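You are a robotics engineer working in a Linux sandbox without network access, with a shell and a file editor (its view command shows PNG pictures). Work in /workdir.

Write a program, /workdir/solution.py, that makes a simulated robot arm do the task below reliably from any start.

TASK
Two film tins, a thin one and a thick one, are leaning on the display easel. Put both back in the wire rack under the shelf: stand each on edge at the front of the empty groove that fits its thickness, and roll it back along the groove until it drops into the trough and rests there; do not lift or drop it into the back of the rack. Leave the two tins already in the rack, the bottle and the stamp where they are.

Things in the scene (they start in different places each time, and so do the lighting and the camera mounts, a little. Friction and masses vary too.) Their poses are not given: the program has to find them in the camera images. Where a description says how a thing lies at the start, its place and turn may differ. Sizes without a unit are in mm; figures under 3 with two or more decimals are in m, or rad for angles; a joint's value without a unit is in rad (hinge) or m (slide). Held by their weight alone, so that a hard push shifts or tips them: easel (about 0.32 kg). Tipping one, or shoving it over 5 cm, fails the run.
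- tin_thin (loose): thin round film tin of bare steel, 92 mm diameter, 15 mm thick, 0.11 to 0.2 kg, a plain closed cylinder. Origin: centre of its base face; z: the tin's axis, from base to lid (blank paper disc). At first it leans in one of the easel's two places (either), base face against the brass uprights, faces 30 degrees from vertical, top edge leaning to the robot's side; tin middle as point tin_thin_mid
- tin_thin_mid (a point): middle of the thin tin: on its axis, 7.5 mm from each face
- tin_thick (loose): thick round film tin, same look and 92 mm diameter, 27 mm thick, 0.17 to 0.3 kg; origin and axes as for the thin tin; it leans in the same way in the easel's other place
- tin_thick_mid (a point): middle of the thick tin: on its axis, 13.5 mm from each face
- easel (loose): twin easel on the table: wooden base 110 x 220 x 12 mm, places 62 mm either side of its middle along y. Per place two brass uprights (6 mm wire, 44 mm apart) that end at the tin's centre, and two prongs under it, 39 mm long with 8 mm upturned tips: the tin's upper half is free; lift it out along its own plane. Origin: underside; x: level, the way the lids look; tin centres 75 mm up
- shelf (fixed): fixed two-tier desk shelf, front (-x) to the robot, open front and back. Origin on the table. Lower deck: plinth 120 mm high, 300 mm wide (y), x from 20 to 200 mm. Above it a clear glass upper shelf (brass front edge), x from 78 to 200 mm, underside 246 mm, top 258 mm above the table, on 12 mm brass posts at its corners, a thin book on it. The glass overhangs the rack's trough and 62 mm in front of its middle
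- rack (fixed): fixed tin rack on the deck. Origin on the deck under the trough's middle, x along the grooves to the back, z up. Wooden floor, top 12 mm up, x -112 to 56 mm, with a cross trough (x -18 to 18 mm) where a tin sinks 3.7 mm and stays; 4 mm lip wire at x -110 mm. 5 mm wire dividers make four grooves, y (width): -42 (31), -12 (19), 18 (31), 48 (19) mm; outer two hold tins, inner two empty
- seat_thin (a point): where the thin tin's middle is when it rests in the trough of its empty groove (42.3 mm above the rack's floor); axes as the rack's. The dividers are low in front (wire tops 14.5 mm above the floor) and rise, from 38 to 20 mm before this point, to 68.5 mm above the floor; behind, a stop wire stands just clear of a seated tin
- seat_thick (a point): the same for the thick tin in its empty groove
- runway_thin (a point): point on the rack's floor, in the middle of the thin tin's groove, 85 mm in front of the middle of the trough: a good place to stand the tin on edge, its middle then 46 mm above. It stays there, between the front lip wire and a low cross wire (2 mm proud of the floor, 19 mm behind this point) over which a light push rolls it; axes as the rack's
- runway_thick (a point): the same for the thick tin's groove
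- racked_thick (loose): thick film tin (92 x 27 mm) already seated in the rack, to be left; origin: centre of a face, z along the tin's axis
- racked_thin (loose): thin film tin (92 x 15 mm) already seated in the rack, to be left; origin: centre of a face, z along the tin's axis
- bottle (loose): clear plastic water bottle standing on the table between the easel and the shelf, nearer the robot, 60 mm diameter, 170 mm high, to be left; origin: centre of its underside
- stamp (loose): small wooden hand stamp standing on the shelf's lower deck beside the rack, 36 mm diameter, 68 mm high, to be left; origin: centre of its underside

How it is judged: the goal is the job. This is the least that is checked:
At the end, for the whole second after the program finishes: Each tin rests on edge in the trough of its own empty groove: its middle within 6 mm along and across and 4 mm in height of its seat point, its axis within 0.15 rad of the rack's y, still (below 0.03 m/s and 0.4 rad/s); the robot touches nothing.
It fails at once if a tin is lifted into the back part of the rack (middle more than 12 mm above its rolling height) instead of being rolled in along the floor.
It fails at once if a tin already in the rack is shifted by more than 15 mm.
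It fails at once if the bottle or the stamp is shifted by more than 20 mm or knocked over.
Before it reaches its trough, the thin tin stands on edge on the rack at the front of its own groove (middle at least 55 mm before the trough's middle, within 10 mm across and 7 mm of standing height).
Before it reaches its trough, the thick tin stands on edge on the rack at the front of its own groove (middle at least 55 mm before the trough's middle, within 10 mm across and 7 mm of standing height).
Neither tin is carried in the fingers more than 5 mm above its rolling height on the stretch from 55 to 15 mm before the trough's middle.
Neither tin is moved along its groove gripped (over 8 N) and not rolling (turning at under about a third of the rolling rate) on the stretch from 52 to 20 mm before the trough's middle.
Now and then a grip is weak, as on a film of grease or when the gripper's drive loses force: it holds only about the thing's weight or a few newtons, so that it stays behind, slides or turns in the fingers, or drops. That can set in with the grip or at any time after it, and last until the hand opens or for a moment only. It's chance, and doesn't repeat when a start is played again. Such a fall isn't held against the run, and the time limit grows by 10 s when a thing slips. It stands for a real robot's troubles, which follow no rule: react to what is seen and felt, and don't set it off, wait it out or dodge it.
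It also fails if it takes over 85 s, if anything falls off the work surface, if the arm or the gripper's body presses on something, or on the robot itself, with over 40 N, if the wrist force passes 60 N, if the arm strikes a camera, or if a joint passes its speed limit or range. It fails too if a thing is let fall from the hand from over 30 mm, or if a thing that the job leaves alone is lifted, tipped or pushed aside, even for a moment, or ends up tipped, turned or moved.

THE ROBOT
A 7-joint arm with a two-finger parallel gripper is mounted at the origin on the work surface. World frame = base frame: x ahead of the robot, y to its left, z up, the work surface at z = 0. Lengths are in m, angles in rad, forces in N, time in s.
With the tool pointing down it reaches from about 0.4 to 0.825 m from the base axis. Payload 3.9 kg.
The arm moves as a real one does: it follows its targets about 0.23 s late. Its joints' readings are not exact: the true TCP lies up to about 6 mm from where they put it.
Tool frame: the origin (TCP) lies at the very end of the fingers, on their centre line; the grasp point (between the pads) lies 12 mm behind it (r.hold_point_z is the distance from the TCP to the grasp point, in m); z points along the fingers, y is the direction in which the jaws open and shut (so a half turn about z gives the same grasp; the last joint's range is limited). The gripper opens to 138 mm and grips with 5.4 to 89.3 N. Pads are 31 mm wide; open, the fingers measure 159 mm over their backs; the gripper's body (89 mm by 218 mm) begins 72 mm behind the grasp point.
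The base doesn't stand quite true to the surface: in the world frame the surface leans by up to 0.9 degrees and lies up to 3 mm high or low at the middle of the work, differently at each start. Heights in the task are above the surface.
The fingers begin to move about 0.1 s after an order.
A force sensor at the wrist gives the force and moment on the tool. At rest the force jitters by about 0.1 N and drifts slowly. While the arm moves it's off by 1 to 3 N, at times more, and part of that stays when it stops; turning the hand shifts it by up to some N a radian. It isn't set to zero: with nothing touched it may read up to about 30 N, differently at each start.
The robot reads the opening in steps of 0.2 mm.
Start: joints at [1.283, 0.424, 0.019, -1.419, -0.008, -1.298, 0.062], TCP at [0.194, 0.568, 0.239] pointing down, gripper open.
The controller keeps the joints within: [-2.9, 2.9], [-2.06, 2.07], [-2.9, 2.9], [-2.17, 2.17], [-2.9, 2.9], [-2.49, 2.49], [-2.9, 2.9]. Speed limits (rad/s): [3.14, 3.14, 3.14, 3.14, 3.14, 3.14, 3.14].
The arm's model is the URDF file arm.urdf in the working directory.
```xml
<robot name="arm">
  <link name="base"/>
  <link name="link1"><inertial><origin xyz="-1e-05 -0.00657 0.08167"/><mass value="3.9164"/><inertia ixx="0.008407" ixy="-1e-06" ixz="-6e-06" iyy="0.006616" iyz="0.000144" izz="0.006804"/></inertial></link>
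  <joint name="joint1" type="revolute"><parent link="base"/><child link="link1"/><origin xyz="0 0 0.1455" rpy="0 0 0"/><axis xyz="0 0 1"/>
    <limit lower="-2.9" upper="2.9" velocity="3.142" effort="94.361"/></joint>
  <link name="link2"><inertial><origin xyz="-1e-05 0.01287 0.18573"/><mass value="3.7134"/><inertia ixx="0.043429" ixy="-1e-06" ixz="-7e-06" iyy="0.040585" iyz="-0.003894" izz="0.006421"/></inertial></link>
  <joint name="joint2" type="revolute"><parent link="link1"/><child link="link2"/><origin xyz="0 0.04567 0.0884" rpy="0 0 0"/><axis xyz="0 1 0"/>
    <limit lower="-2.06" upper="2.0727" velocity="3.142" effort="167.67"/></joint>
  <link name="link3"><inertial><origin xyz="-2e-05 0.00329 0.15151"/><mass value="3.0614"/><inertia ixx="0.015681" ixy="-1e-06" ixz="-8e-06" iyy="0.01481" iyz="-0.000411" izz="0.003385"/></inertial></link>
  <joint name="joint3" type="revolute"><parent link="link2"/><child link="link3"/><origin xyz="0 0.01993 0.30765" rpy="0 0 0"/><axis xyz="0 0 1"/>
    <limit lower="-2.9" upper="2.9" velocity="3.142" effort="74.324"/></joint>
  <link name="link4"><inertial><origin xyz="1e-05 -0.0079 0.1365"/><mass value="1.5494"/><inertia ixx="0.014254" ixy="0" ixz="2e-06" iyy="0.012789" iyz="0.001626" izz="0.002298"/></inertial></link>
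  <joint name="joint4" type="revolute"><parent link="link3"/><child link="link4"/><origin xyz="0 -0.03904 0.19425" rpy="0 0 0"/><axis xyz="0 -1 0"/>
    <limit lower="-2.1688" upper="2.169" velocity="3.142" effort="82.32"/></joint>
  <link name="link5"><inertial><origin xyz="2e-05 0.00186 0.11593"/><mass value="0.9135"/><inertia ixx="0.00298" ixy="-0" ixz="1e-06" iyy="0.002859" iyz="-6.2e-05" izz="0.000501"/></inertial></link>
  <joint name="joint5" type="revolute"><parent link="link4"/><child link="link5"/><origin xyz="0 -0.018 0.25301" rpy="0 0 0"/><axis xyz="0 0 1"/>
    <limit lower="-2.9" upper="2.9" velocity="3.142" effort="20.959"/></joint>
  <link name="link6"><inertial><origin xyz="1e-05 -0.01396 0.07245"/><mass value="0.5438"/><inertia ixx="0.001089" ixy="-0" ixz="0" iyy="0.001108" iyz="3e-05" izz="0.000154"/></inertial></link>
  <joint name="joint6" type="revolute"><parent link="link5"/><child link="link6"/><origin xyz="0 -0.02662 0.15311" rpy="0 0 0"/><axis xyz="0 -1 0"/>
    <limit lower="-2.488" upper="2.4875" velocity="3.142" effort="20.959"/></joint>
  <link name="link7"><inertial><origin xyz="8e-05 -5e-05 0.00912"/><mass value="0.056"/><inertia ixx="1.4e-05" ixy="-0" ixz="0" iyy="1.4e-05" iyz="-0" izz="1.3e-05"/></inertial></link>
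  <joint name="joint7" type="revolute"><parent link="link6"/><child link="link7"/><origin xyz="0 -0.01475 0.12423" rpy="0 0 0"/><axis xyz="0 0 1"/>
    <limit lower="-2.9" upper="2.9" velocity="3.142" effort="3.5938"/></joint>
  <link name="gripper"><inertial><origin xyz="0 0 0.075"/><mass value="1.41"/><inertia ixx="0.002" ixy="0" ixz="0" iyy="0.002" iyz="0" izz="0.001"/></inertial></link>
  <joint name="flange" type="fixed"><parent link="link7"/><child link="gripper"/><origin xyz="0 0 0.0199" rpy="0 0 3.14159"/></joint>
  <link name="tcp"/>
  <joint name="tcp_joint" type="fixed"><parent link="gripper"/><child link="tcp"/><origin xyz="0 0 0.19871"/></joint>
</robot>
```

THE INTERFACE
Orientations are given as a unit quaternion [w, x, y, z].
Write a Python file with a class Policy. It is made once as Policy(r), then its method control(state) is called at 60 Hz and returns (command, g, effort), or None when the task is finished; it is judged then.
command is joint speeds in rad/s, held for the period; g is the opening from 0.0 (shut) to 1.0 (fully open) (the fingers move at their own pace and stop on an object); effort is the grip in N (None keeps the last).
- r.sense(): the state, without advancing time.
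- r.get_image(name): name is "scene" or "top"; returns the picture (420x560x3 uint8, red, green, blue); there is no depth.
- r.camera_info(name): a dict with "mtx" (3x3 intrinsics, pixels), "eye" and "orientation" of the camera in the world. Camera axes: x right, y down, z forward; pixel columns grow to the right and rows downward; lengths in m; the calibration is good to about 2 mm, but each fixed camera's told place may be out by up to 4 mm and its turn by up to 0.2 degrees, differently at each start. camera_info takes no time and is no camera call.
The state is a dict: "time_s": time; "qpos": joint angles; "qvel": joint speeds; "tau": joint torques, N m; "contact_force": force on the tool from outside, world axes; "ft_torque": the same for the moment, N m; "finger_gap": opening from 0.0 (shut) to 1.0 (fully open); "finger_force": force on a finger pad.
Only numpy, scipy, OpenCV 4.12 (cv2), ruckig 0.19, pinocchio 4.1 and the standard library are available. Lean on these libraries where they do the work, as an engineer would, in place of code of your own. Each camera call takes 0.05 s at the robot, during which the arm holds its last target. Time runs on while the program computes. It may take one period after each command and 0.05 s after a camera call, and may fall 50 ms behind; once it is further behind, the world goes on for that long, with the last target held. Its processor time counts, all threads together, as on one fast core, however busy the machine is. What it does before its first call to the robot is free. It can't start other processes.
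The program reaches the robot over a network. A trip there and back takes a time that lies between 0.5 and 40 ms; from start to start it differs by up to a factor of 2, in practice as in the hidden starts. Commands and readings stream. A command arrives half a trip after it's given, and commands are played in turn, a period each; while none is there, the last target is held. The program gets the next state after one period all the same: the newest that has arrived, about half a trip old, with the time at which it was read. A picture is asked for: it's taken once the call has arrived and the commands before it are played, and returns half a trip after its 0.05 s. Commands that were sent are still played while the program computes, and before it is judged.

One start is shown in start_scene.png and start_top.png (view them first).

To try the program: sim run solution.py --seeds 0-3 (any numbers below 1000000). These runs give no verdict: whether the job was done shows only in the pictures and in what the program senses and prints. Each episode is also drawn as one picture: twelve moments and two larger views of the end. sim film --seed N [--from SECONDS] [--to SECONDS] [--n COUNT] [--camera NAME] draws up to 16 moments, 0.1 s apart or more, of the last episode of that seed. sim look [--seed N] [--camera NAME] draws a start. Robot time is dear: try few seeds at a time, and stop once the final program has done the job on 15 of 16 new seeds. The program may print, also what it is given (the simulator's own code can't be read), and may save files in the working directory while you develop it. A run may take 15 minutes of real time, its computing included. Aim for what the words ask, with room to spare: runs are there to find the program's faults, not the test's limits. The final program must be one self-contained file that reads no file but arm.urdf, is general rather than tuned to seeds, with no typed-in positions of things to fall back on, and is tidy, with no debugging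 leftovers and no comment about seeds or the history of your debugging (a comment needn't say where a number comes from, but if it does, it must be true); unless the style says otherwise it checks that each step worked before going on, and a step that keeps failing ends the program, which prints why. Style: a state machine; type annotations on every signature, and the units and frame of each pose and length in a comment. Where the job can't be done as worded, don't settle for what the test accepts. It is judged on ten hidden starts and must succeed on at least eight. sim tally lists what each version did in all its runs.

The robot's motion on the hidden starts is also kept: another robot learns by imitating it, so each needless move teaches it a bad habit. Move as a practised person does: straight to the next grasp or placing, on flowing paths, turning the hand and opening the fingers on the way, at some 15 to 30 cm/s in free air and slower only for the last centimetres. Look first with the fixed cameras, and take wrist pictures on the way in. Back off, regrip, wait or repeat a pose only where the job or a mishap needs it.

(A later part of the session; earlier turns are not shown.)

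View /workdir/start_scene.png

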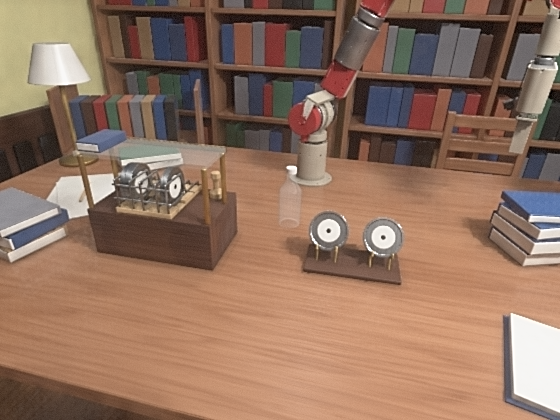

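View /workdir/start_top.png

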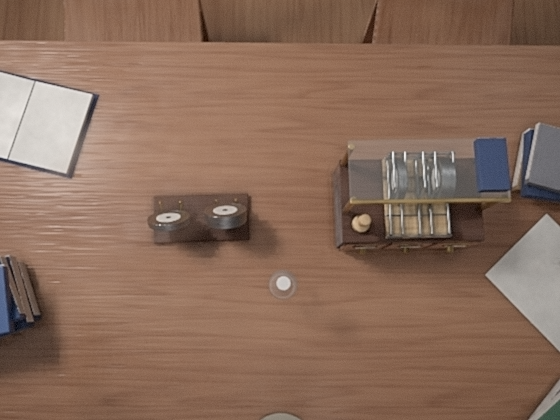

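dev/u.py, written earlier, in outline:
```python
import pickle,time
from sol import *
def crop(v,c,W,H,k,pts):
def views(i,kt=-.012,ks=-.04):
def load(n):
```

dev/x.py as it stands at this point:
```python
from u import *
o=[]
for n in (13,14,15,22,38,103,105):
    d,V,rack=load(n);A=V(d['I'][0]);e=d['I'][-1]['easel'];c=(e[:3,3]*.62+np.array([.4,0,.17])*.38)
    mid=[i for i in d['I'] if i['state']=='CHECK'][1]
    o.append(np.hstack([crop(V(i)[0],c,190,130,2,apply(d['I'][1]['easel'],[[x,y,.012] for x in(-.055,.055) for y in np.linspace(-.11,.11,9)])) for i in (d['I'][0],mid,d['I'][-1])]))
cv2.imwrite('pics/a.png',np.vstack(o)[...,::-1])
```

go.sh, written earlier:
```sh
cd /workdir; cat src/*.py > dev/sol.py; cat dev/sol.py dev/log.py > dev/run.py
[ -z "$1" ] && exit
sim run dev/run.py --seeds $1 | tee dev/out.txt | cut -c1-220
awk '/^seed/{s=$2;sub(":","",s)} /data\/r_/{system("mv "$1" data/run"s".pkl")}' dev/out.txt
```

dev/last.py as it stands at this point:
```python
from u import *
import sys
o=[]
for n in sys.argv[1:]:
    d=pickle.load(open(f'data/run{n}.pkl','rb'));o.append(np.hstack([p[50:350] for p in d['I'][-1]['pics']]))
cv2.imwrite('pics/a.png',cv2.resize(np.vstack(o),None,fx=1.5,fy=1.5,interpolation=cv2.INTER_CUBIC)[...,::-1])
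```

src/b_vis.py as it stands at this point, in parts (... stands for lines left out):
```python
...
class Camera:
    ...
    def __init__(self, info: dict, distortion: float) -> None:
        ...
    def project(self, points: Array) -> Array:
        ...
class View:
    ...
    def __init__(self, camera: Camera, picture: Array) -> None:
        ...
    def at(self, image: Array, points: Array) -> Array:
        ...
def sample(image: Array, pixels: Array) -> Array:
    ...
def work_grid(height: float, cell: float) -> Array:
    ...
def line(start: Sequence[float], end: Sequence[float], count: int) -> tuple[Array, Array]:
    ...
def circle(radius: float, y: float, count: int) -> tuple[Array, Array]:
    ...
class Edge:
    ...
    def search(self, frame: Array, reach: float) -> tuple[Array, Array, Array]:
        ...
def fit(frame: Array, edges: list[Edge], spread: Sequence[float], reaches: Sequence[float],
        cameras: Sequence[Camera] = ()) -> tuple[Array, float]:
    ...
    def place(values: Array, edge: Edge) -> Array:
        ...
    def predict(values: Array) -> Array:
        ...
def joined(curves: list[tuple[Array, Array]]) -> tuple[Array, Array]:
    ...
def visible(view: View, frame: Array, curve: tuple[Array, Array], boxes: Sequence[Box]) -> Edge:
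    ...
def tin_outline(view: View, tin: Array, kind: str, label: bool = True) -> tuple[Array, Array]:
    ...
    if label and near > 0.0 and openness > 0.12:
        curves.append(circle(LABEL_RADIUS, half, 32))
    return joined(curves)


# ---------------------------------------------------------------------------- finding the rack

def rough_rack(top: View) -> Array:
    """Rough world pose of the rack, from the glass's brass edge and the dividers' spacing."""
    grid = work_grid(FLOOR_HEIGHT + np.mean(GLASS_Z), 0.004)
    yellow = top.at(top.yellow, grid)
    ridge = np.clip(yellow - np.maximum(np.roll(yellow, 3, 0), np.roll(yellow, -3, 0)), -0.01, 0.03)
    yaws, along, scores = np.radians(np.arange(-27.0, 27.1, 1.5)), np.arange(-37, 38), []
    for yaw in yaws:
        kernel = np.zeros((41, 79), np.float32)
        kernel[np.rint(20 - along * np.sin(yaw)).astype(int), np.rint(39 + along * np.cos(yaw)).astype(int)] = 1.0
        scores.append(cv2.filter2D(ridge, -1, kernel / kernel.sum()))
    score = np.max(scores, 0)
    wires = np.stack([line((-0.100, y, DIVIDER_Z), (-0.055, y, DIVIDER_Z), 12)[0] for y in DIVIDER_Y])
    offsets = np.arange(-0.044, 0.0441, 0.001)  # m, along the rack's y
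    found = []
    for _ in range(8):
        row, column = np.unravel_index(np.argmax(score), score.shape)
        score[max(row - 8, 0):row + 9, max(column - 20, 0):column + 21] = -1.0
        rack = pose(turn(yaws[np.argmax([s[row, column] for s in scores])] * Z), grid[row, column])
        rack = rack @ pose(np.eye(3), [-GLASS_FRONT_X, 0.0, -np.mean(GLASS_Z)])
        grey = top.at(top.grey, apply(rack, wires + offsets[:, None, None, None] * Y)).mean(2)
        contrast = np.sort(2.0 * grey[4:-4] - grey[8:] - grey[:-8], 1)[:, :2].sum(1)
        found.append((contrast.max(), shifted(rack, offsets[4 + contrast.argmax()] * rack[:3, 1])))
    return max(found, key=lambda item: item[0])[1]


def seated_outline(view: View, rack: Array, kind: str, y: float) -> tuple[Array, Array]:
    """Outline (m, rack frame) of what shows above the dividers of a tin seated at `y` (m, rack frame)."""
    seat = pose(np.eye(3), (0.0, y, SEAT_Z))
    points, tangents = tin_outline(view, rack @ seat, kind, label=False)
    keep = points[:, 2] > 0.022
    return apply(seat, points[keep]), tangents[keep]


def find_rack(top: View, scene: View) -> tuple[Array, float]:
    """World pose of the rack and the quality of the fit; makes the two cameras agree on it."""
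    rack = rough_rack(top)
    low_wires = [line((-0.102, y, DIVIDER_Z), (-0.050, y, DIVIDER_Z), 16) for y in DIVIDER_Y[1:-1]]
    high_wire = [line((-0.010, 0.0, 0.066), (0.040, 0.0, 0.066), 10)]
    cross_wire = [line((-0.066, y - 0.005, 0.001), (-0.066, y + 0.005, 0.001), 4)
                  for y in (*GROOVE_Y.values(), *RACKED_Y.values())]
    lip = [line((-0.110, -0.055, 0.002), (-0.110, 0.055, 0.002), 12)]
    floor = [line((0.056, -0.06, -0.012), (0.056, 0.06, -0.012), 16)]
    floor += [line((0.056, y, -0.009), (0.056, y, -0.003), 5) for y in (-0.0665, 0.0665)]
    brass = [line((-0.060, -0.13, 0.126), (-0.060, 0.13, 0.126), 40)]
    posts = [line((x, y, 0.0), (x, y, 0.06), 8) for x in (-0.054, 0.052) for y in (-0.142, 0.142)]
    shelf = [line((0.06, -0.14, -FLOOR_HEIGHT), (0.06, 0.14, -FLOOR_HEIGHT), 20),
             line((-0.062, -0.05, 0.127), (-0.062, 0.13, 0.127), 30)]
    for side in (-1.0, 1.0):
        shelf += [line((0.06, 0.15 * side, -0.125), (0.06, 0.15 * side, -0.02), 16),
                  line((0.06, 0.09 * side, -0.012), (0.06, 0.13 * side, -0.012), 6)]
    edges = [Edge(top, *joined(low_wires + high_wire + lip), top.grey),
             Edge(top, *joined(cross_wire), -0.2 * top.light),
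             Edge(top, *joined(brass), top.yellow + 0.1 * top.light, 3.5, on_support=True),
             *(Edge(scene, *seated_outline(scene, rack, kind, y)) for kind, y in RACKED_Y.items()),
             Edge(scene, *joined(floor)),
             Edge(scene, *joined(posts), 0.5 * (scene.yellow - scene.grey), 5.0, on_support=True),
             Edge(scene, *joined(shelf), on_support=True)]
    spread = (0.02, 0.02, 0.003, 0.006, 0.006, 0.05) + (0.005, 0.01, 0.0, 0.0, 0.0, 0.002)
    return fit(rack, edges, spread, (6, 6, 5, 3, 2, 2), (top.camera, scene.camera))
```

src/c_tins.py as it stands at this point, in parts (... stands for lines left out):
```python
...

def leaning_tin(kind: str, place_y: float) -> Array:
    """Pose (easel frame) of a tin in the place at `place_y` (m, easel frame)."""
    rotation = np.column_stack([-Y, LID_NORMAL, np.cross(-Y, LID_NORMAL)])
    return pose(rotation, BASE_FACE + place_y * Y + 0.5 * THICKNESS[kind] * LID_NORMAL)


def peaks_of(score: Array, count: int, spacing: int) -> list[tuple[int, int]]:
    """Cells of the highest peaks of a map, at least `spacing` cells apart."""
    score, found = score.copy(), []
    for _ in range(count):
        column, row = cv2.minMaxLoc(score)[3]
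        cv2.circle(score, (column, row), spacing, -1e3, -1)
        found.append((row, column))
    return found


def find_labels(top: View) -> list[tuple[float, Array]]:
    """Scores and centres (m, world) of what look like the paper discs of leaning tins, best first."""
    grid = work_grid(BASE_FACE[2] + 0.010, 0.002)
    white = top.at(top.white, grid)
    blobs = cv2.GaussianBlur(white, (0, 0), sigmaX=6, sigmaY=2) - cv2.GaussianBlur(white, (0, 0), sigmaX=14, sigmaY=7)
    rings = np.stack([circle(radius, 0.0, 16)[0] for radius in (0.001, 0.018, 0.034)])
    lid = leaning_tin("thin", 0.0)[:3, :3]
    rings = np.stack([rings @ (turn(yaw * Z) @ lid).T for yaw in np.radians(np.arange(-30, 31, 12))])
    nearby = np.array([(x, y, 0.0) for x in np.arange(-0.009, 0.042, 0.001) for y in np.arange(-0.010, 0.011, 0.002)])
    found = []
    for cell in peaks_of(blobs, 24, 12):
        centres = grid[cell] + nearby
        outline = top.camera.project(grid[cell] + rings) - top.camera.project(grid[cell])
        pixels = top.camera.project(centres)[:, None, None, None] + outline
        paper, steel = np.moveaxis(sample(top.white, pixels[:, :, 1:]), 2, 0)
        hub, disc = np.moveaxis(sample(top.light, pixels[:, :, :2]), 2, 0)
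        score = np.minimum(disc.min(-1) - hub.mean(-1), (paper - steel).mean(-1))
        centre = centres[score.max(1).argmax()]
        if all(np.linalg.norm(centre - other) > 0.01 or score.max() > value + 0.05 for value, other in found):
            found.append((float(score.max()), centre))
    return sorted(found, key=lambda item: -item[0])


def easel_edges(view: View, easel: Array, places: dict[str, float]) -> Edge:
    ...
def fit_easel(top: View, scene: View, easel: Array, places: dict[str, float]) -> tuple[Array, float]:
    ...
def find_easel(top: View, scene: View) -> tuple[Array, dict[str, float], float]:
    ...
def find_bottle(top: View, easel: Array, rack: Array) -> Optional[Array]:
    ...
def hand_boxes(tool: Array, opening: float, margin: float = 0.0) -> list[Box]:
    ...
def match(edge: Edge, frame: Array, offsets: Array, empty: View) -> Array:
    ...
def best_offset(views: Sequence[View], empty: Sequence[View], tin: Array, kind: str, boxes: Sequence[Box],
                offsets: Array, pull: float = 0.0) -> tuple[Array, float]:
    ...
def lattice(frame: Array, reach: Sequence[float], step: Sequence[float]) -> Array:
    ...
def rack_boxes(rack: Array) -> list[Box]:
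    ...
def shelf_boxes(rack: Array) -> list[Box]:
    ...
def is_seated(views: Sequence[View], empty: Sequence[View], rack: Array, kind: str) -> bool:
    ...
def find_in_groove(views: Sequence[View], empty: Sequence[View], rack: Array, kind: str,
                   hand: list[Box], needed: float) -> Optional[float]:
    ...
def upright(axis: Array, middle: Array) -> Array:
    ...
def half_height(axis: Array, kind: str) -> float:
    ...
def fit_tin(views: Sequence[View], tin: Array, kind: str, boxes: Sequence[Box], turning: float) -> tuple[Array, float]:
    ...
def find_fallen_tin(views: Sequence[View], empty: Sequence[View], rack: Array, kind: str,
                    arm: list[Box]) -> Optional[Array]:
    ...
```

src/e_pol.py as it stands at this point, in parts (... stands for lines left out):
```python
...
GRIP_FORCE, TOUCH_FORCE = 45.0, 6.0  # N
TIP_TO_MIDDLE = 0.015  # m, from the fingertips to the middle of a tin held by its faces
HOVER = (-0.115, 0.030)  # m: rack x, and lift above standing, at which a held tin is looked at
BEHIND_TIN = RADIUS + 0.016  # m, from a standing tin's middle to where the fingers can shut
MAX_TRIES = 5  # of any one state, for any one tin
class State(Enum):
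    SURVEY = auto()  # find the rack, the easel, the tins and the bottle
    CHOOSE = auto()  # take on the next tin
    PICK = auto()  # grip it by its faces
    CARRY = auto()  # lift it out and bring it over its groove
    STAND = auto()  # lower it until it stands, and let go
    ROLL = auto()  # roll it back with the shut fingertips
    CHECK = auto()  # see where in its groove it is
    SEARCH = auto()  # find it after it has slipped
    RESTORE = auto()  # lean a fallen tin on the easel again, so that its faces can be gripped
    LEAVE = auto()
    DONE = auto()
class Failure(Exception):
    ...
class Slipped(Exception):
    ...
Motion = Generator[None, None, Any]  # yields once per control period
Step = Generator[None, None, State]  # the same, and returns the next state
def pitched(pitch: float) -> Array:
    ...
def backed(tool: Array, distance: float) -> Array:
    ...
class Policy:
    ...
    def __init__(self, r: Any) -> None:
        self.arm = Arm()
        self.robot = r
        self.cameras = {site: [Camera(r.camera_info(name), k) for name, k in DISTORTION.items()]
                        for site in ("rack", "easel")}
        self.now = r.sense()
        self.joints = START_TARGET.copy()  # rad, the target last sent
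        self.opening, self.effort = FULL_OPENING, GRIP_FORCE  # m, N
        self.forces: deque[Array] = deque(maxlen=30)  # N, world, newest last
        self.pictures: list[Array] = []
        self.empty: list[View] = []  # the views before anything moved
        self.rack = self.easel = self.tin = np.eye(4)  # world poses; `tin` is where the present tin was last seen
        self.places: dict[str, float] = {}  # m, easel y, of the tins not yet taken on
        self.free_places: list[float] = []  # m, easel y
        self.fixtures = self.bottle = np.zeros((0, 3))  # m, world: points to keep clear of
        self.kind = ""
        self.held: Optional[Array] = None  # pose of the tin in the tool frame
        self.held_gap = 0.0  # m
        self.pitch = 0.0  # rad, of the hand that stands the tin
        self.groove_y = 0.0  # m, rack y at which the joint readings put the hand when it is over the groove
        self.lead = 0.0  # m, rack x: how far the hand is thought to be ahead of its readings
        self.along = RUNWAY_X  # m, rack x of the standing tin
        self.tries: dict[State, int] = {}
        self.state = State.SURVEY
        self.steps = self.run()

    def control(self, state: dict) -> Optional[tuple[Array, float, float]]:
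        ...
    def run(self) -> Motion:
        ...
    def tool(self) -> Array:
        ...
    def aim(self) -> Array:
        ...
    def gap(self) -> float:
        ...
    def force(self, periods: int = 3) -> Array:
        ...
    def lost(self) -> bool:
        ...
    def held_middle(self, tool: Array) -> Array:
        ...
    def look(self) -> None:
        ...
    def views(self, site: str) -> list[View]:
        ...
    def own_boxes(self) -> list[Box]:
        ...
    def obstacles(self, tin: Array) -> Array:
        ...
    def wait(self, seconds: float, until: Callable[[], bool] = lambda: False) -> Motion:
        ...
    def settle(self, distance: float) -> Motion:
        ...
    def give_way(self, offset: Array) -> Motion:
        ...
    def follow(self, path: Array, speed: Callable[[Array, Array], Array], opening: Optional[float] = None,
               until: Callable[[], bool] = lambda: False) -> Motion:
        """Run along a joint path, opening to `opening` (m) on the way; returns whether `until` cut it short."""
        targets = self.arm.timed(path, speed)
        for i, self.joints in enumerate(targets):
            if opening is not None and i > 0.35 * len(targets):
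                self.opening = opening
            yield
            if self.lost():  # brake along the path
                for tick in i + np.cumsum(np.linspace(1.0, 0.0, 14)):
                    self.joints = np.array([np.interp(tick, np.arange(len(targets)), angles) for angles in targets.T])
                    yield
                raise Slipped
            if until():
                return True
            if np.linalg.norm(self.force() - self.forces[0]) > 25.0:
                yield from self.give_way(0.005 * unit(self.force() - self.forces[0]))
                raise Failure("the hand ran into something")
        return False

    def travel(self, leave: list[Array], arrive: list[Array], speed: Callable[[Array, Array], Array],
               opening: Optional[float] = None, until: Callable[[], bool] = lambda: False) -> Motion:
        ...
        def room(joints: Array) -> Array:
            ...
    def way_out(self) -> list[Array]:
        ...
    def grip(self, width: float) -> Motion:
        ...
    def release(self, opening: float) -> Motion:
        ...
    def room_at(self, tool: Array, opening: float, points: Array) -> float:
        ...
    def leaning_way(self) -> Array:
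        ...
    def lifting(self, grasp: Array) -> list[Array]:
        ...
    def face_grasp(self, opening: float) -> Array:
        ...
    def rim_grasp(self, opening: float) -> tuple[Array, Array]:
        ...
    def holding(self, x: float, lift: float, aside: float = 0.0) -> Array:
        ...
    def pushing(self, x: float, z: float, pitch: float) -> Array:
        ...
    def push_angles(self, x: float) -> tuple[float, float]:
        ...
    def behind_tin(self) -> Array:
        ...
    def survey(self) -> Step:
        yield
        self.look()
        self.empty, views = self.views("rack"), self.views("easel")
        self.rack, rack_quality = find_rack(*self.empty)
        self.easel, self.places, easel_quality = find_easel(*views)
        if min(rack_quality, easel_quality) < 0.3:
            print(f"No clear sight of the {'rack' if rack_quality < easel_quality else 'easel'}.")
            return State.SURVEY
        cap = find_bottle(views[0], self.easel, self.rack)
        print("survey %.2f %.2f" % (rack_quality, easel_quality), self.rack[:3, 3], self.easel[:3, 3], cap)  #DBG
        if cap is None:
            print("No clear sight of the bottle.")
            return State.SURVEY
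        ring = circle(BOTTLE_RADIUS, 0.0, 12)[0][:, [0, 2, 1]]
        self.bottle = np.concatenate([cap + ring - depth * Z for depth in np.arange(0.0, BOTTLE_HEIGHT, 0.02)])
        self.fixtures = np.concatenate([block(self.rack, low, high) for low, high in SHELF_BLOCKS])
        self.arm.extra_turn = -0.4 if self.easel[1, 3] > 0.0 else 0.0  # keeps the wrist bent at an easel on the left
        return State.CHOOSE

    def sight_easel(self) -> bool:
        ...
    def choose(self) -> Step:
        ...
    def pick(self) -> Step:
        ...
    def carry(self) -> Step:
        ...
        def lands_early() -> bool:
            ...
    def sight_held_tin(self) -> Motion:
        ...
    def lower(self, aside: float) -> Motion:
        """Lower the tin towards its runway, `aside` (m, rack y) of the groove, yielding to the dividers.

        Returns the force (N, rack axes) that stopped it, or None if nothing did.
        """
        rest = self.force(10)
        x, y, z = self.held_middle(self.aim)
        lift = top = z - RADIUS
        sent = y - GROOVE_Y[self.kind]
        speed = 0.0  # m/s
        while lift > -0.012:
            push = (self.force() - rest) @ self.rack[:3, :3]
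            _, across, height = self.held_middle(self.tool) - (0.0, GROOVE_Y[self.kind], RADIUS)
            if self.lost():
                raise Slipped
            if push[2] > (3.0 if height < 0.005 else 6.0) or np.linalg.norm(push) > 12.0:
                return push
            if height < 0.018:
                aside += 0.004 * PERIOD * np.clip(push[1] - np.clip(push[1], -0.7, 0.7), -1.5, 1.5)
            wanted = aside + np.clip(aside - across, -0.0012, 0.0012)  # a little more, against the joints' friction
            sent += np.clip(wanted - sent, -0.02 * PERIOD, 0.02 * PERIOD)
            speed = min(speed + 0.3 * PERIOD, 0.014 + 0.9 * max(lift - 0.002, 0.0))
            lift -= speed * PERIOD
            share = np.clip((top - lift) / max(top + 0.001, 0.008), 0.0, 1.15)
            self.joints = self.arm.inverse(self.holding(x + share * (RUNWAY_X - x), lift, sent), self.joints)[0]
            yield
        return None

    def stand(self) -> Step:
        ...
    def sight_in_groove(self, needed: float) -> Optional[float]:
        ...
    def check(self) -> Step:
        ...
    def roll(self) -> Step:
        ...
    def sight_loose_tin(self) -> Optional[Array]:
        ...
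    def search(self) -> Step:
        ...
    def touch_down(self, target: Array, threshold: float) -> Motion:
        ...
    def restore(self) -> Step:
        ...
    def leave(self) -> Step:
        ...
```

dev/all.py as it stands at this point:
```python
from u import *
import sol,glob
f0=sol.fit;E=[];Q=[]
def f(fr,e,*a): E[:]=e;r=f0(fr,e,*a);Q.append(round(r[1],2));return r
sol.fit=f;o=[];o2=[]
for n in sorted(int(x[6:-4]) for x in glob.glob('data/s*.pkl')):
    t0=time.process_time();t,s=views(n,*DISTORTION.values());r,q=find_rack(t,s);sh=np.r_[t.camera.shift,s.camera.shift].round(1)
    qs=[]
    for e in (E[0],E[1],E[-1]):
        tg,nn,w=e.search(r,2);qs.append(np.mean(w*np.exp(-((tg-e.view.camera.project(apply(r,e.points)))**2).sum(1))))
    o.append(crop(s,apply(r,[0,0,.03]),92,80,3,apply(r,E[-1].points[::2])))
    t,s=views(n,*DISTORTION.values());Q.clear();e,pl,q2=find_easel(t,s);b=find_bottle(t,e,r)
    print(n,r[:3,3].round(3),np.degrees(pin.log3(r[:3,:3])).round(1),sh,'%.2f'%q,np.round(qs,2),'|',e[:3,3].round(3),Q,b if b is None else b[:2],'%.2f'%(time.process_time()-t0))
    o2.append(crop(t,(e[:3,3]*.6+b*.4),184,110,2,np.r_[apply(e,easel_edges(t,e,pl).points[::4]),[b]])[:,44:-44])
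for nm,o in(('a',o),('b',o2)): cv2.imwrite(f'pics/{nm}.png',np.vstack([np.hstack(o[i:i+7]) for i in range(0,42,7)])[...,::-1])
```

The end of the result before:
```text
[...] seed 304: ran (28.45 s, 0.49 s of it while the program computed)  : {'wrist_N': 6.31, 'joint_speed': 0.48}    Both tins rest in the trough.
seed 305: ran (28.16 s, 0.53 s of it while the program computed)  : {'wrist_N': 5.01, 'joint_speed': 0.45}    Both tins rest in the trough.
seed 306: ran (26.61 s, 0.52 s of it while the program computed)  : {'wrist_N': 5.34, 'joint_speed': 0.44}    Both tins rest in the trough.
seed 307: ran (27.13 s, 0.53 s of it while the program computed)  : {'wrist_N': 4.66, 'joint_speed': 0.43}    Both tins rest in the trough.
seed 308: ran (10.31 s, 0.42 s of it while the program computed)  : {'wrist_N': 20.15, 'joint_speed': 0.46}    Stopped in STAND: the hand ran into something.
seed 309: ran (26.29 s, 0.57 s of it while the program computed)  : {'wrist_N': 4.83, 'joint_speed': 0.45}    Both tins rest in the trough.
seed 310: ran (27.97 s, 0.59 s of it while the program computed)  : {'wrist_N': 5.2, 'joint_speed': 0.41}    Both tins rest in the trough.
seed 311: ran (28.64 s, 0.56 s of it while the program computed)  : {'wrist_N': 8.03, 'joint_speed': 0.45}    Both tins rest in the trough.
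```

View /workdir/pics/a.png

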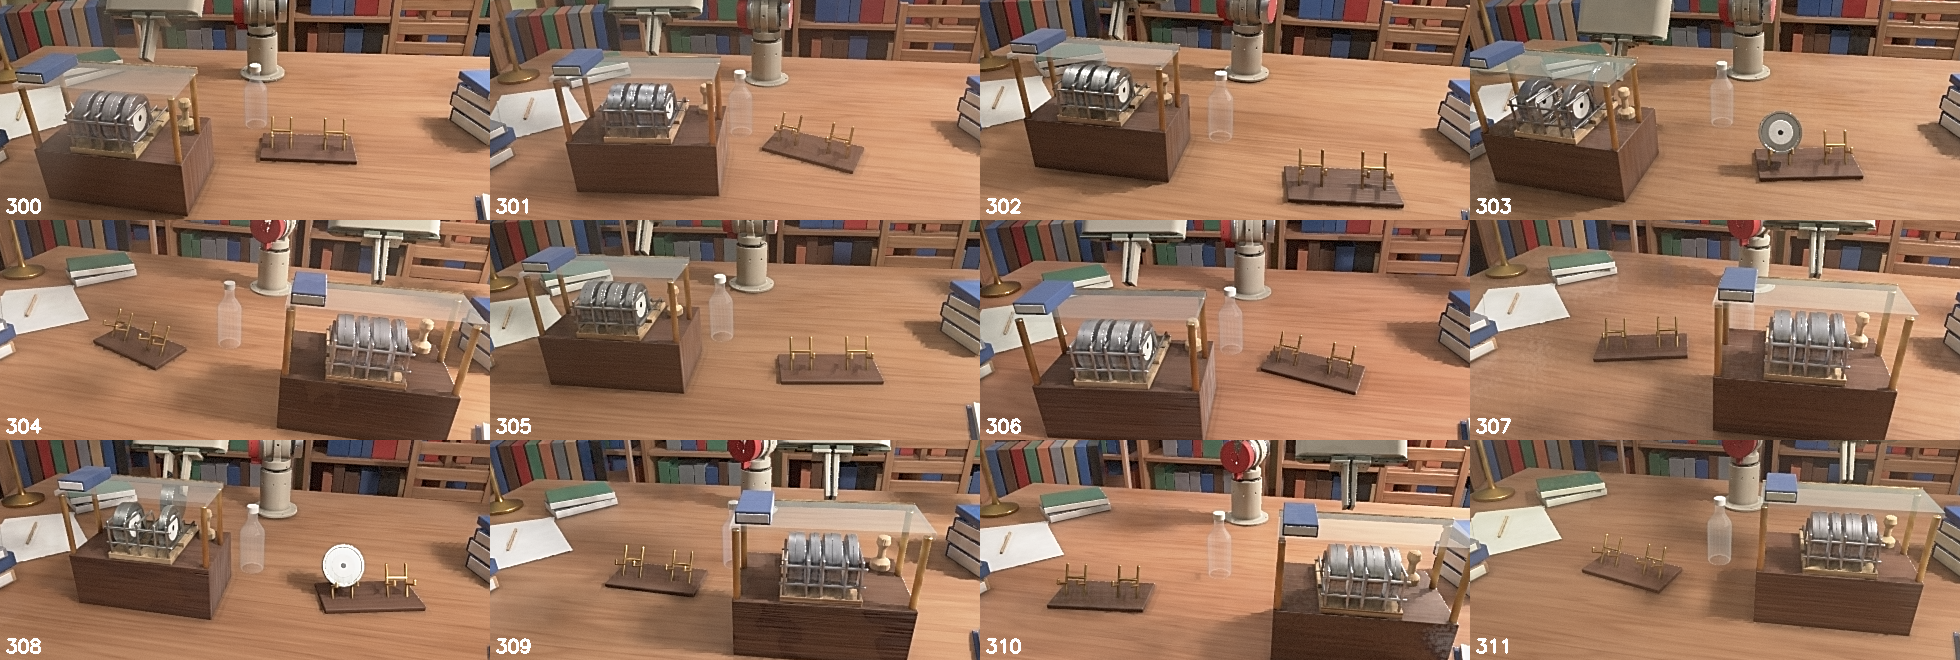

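```bash
cd /workdir; sh dev/go.sh 303-303; sh dev/go.sh 308-308; cat > dev/x.py <<'E'
from u import *
a=Arm();P_=[];o=[]
for n in (303,308):
    d,V,rack=load(n);L=[l for l in d['L'] if l[0]['time_s']>6.5][:480];L+=[L[-1]]*(480-len(L));ri=np.linalg.inv(rack)
    T=np.array([ri@a.forward(l[0]['qpos']) for l in L]);P=(T@[.0155,0,0,1])[:,:3]*1e3;F=np.array([l[0]['contact_force'] for l in L])@rack[:3,:3]
    P_+=[('tip x+100,y,z,pitch',np.c_[P+[100,0,0],np.degrees(np.arcsin(T[:,0,2]))]),('F',F-F[20:30].mean(0))]
    for im in d['I'][1:4]: o.append(np.vstack([crop(v,apply(rack,[-.09,0,.04]),75,80,5,[]) for v in V(im)]))
plot(P_,np.arange(480)/60,H=260,W=1500);cv2.imwrite('pics/a.png',np.hstack(o[:5])[...,::-1])
E
python3 dev/x.py
```

View /workdir/pics/b.png

View /workdir/pics/a.png

```text
seed 303: ran (26.08 s, 6.55 s of it while the program computed)
  : {'wrist_N': 16.62, 'joint_speed': 0.45}
  printed:
    survey 0.36 0.63 [ 0.6463 -0.231   0.1309] [0.5232 0.1938 0.0001] [ 0.362 -0.024  0.17 ]
    swing 0.0 0.05
    route (0.02, 0.03, 0.012) 0.186 0.239
    route (0.02, 0.03, 0.012) 0.296 0.282
    seen [-6.   7.2  4. ] 0.43
    touch [-13.6906   0.0386  14.7322] [-1.5405  0.2425  6.1525]
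    seen [2.  0.4 1. ] 0.39
    touch [-16.9883   1.2999  15.8833] [-0.8546  0.1299  6.5068]
    seen [-2.   1.2  1. ] 0.41
    touch [-4.2414 -3.0614  2.5879] [-3.4034  0.5062  4.1266]
    groove [ 0.337 -0.085  0.28  -0.057  0.277 -0.027]
    seat 16 [0.96 0.84 1.22]
    14.8 SEARCH
    groove [ 0.334 -0.085  0.273 -0.045  0.278 -0.028]
    seat 16 [0.97 0.84 1.21]
    on easel 0.24750897840009625 [0.5137 0.2502 0.0773] [0.8418 0.1659 0.5136]
    fallen 0.024419531 0.37307894229888916 0.4701904610346989 [ 0.5912 -0.2463  0.1689] [-0.2307  0.9701  0.0758]
    groove [ 0.305 -0.085  0.255 -0.045  0.274 -0.032]
    seat 16 [0.99 0.84 1.2 ]
    on easel 0.2385643530282102 [0.501  0.2681 0.079 ] [0.8557 0.1759 0.4866]
    fallen 0.02437617 0.3952670395374298 0.6248955085568568 [ 0.5714 -0.2796  0.1569] [-0.2297 -0.1741  0.9576]
    groove [ 0.308 -0.085  0.261 -0.045  0.27  -0.029]
    seat 16 [0.99 0.84 1.21]
    on easel 0.23287983213617958 [0.4954 0.2732 0.0757] [0.8547 0.1847 0.4853]
    route (0.02, 0.03, 0.012) 0.16 0.329
    groove [ 0.323 -0.085  0.278 -0.054  0.287 -0.026]
    seat 16 [1.   0.86 1.2 ]
    on easel 0.2398928937735565 [0.499  0.2447 0.0714] [0.8654 0.1728 0.4703]
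    fallen 0.023870831 0.38480983310275607 0.496145154603371 [ 0.5561 -0.2748  0.1423] [0. 0. 1.]
    fallen 0.023870831 0.3706691265106201 0.5361958516767198 [ 0.5572 -0.2496  0.1751] [0.0129 0.9994 0.0307]
    groove [ 0.294 -0.085  0.258 -0.056  0.271 -0.031]
    seat 16 [1.02 0.86 1.19]
    on easel 0.24033276429787925 [0.4955 0.2733 0.0756] [0.8549 0.1811 0.4862]
    fallen 0.024004841 0.3930424153804779 0.6162120448883142 [ 0.5715 -0.2797  0.1574] [-0.2428 -0.1756  0.954 ]
    groove [ 0.295 -0.085  0.263 -0.054  0.274 -0.025]
    seat 16 [1.02 0.86 1.19]
    on easel 0.23527155809181904 [0.4955 0.2733 0.0752] [0.8541 0.1851 0.486 ]
    fallen 0.02394546 0.39892780780792236 0.5902970052859751 [ 0.5716 -0.2798  0.157 ] [-0.2334 -0.1801  0.9556]
    easel 0.6174321645681066 0.0 0.0
    Stopped in RESTORE: the thin tin lies where the hand can't grip it.
    23.3 RESTORE
1 run
seed 308: ran (28.18 s, 0.51 s of it while the program computed)
  : {'wrist_N': 5.42, 'joint_speed': 0.48}
  printed:
    survey 0.80 0.66 [ 0.5665 -0.1863  0.1283] [ 0.4763  0.2802 -0.0011] [0.398 0.002 0.17 ]
    swing 0.0 0.05
    route (0.02, 0.03, 0.012) 0.186 0.239
    route (0.02, 0.03, 0.012) 0.321 0.307
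    seen [-8.  -3.6 -1. ] 0.4
    touch [ 0.4456 -1.8074 -0.6984] [-0.1333  0.5045  3.0737]
    groove [ 0.453 -0.085  0.297 -0.049  0.287 -0.044]
    groove [ 0.215 -0.085  0.4   -0.045  0.427 -0.021]
    seat 0 [0.14 0.16 0.66]
    easel 0.6348669962530646 0.0 0.0
    swing -20.0 0.05
    route (0.02, 0.03, 0.012) 0.256 0.236
    route (0.02, 0.03, 0.012) 0.372 0.344
    seen [-4.   0.4  1. ] 0.46
    touch [-0.1223 -0.8036  0.4567] [-0.731  -0.1487  3.9385]
    groove [ 0.467 -0.085  0.354 -0.047  0.348 -0.02 ]
    groove [ 0.348 -0.085  0.43  -0.048  0.38  -0.02 ]
    seat 0 [0.27 0.21 0.64]
    Both tins rest in the trough.
1 run
```

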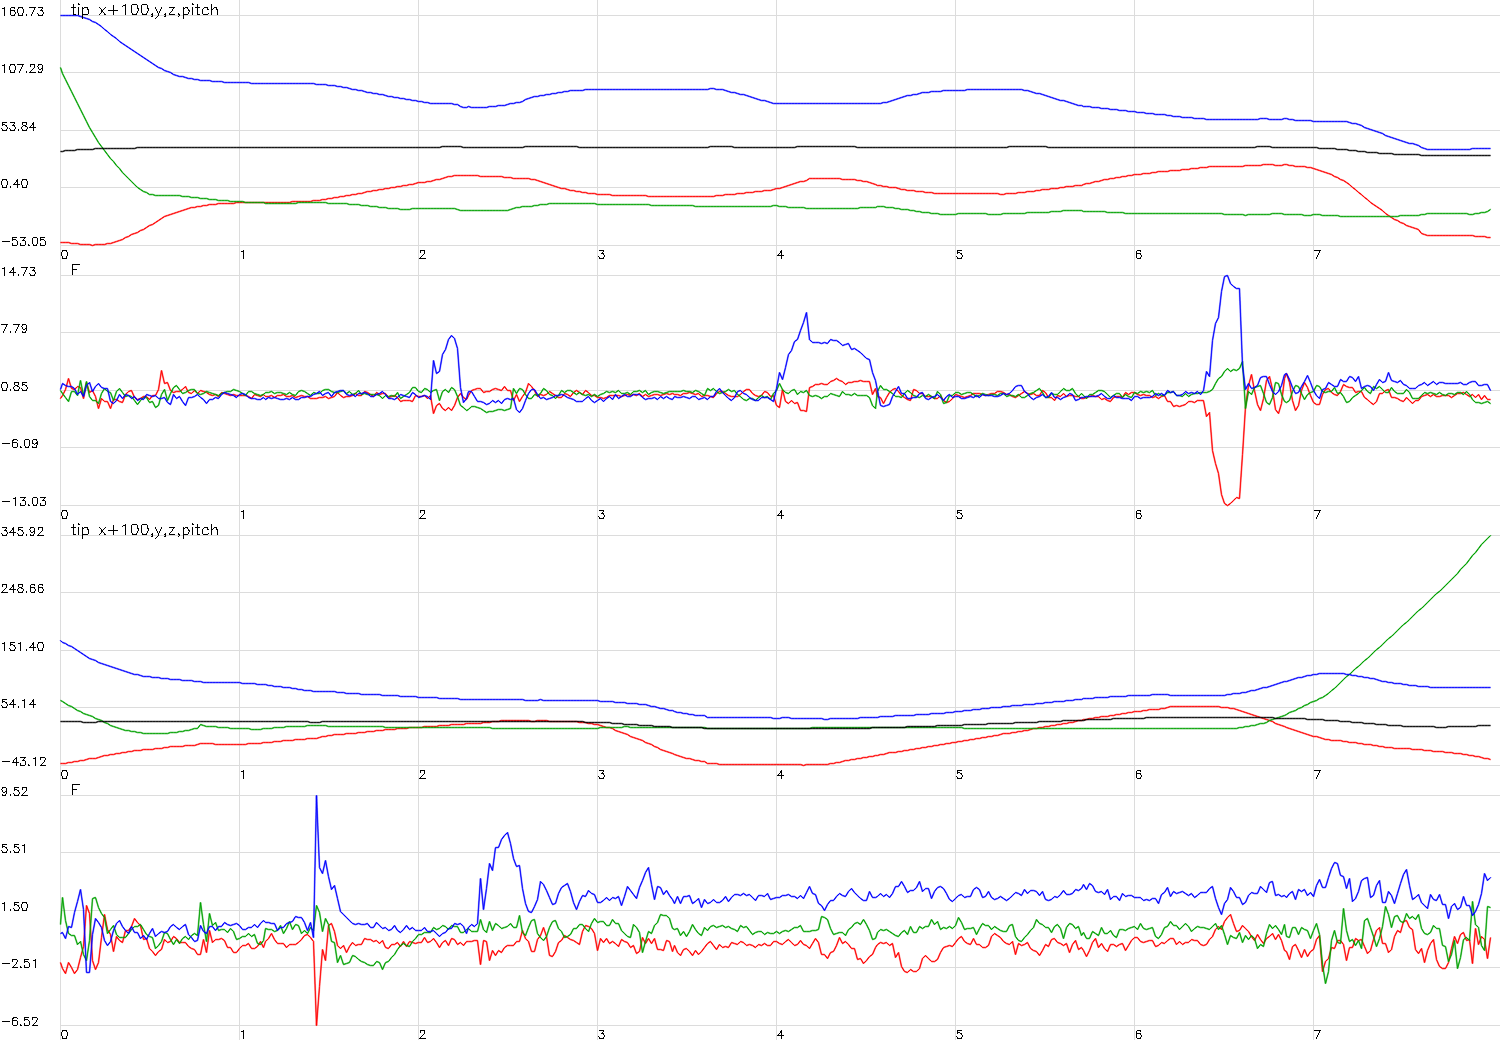

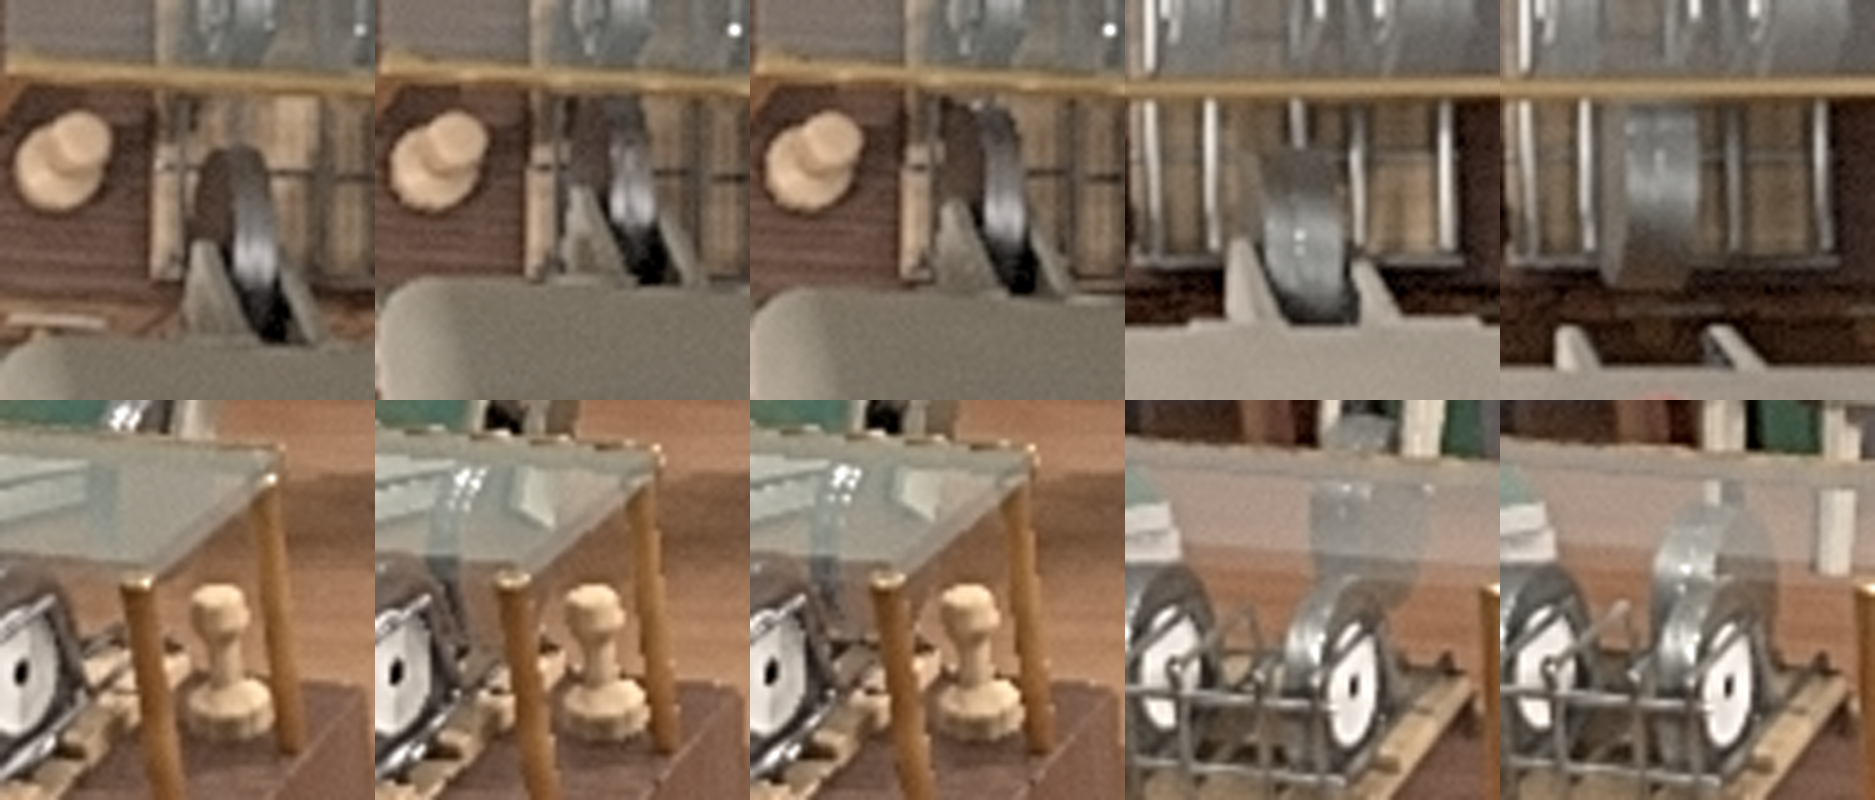

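```bash
cd /workdir; python3 - <<'E'
import pickle
for n in (303,308):
    d=pickle.load(open(f'data/run{n}.pkl','rb'));p=d['I'][0]['pics']
    pickle.dump({'top':[p[0]],'scene':[p[1]],'top_i':d['info']['top'],'scene_i':d['info']['scene']},open(f'data/s{n}.pkl','wb'))
def rep(f,*prs):
    s=open(f).read()
    for a,b in prs:
        assert a in s,a;s=s.replace(a,b)
    open(f,'w').write(s)
s=open('src/b_vis.py').read()
a=s.index("    wires = np.stack([line((-0.100");b=s.index("def seated_outline")
s=s[:a]+'''    offsets = np.arange(-0.044, 0.0441, 0.001)  # m, along the rack's y

    def strips(image: Array, rack: Array, xs: tuple[float, float], ys: Sequence[float], z: float) -> Array:
        """Mean of `image` on lines along the grooves (m, rack frame), for each offset of world pose `rack`."""
        points = np.concatenate([line((xs[0], y, z), (xs[1], y, z), 12)[0] for y in ys])
        return top.at(image, apply(rack, points + offsets[:, None, None] * Y)).mean(1)

    found, front = [], (-0.100, -0.055)  # m, rack x
    for row, column in peaks_of(score, 8, 14):
        rack = pose(turn(yaws[np.argmax([s[row, column] for s in scores])] * Z), grid[row, column])
        rack = rack @ pose(np.eye(3), [-GLASS_FRONT_X, 0.0, -np.mean(GLASS_Z)])
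        wires = (strips(top.grey, rack, front, DIVIDER_Y, DIVIDER_Z)
                 - strips(top.grey, rack, front, [y + d for y in DIVIDER_Y for d in (-0.004, 0.004)], DIVIDER_Z))
        floor = (strips(top.yellow, rack, front, np.arange(-0.06, 0.061, 0.005), 0.0)
                 - strips(top.yellow, rack, front, (-0.083, -0.078, -0.073, 0.073, 0.078), 0.0))
        tins = (strips(top.grey, rack, (-0.02, 0.02), (-0.052, -0.042, -0.032, 0.044, 0.052), 0.086)
                - strips(top.grey, rack, (-0.02, 0.02), (0.008, 0.085), 0.086))
        merit = wires + floor + 0.5 * tins
        for _ in range(2):
            best = merit.argmax()
            found.append((merit[best], shifted(rack, offsets[best] * rack[:3, 1])))
            merit[np.abs(offsets - offsets[best]) < 0.008] = -1.0
    return [rack for _, rack in sorted(found, key=lambda item: -item[0])]


'''+s[b:]
c=open('src/c_tins.py').read();i=c.index("def peaks_of");j=c.index("def find_labels");s=s.replace("def line(",c[i:j]+"def line(",1);open('src/c_tins.py','w').write(c[:i]+c[j:])
s+='''def find_rack(top: View, scene: View) -> tuple[Array, float]:
    """World pose of the rack and the quality of the fit, trying rough poses until one fits well."""
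    found = []
    for rough in rough_racks(top)[:5]:
        rack, quality = fit_rack(top, scene, rough)
        found.append((rack, quality, top.camera.shift, scene.camera.shift))
        if quality > 0.64:
            break
    rack, quality, top.camera.shift, scene.camera.shift = max(found, key=lambda item: item[1])
    return rack, quality


'''
open('src/b_vis.py','w').write(s)
rep('src/b_vis.py',('''def rough_rack(top: View) -> Array:
    """Rough world pose of the rack, from the glass's brass edge and the dividers' spacing."""''','''def rough_racks(top: View) -> list[Array]:
    """Likely world poses of the rack, best first: by the brass edge, the wires, the floor and the racked tins."""'''),
('''def find_rack(top: View, scene: View) -> tuple[Array, float]:
    """World pose of the rack and the quality of the fit; makes''','''def fit_rack(top: View, scene: View, rack: Array) -> tuple[Array, float]:
    """Refined world pose of the rack and the quality of the fit; makes'''),("    rack = rough_rack(top)\n",""),
("             Edge(top, *joined(brass)","             Edge(top, *joined(sides + [seated_outline(top, rack, kind, y) for kind, y in RACKED_Y.items()])),\n             Edge(top, *joined(brass)"),
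("    floor = [line((0.056, -0.06","    near_side = np.copysign(0.0665, apply(np.linalg.inv(rack), top.camera.eye)[1])  # m, rack y\n    sides = [line((-0.105, near_side, -0.012), (-0.050, near_side, -0.012), 10)]\n    floor = [line((0.056, -0.06"))
rep('src/e_pol.py',("if min(rack_quality, easel_quality) < 0.3:","if rack_quality < 0.5 or easel_quality < 0.42:"),("if rack_quality < easel_quality else","if rack_quality < 0.5 else"),
("deque(maxlen=30)","deque(maxlen=120)"),
('''            if np.linalg.norm(self.force() - self.forces[0]) > 25.0:
                yield from self.give_way(0.005 * unit(self.force() - self.forces[0]))''','''            blow = self.force() - np.median(self.forces, 0)
            if np.linalg.norm(blow) > 25.0:
                yield from self.give_way(0.005 * unit(blow))'''),
("            lift -= speed * PERIOD\n","            if 0.018 < lift < 0.027 and abs(across - aside) > 0.0013:  # not yet in line, just above the dividers\n                speed = min(speed, 0.012)\n            lift -= speed * PERIOD\n"))
E
cp dev/sol.py dev/old.py; sh dev/go.sh; cat > dev/x.py <<'E'
from u import *
import sol,old,glob
R=[];o=[]
for n in sorted(int(x[6:-4]) for x in glob.glob('data/s*.pkl')):
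    t,s=views(n,*DISTORTION.values());P=[-.085,0,.012]
    r0,q0=old.find_rack(t,s);p0=np.r_[t.camera.project(apply(r0,P)),s.camera.project(apply(r0,P))]
    ro=rough_racks(t);r,q=find_rack(t,s);p=np.r_[t.camera.project(apply(r,P)),s.camera.project(apply(r,P))]
    if n in(303,37): o+=[crop(v,apply(r,[-.03,0,.03]),95,110,5,apply(r,np.concatenate([line((-.11,y,.012),(-.05,y,.012),6)[0] for y in DIVIDER_Y]+[seated_outline(v,r,k,y)[0] for k,y in RACKED_Y.items()]))) for v in(t,s)]
    e=((ro[0]-r)[:3,3]@r[:3,1])*1e3+t.camera.shift[0]*2.1
    bad=[]
    for d in(-.024,.012,.024):
        rb,qb=fit_rack(t,s,shifted(ro[0],d*r[:3,1]));bad.append(qb if abs(t.camera.project(apply(rb,P))-p[:2]).max()>1 else 0)
    R.append([n,q0,q,*(p-p0),e,max(bad)])
R=np.array(R);print(np.percentile(R[R[:,0]!=303],[0,10,50,90,100],axis=0).round(2));print(R[(abs(R[:,3:7]).max(1)>.5)|(R[:,2]<.64)].round(2));cv2.imwrite('pics/a.png',np.hstack(o)[...,::-1])
E
OMP_NUM_THREADS=1 python3 dev/x.py
```

View /workdir/pics/a.png

```text
[[  0.     0.65   0.63  -0.03  -0.16  -0.06  -0.04  -3.6    0.46]
 [  4.2    0.69   0.66   0.    -0.03  -0.01  -0.    -2.44   0.54]
 [ 25.     0.74   0.69   0.04  -0.     0.1    0.03  -0.1    0.59]
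 [ 41.8    0.79   0.73   0.09   0.04   0.24   0.09   3.03   0.63]
 [308.     0.8    0.75   0.17   0.14   0.46   0.18   4.13   0.64]]
[[ 37.     0.65   0.63  -0.03  -0.01   0.08  -0.04   1.21   0.54]
 [303.     0.36   0.53  29.85   1.8  -33.34  -4.19   6.31   0.53]]
```

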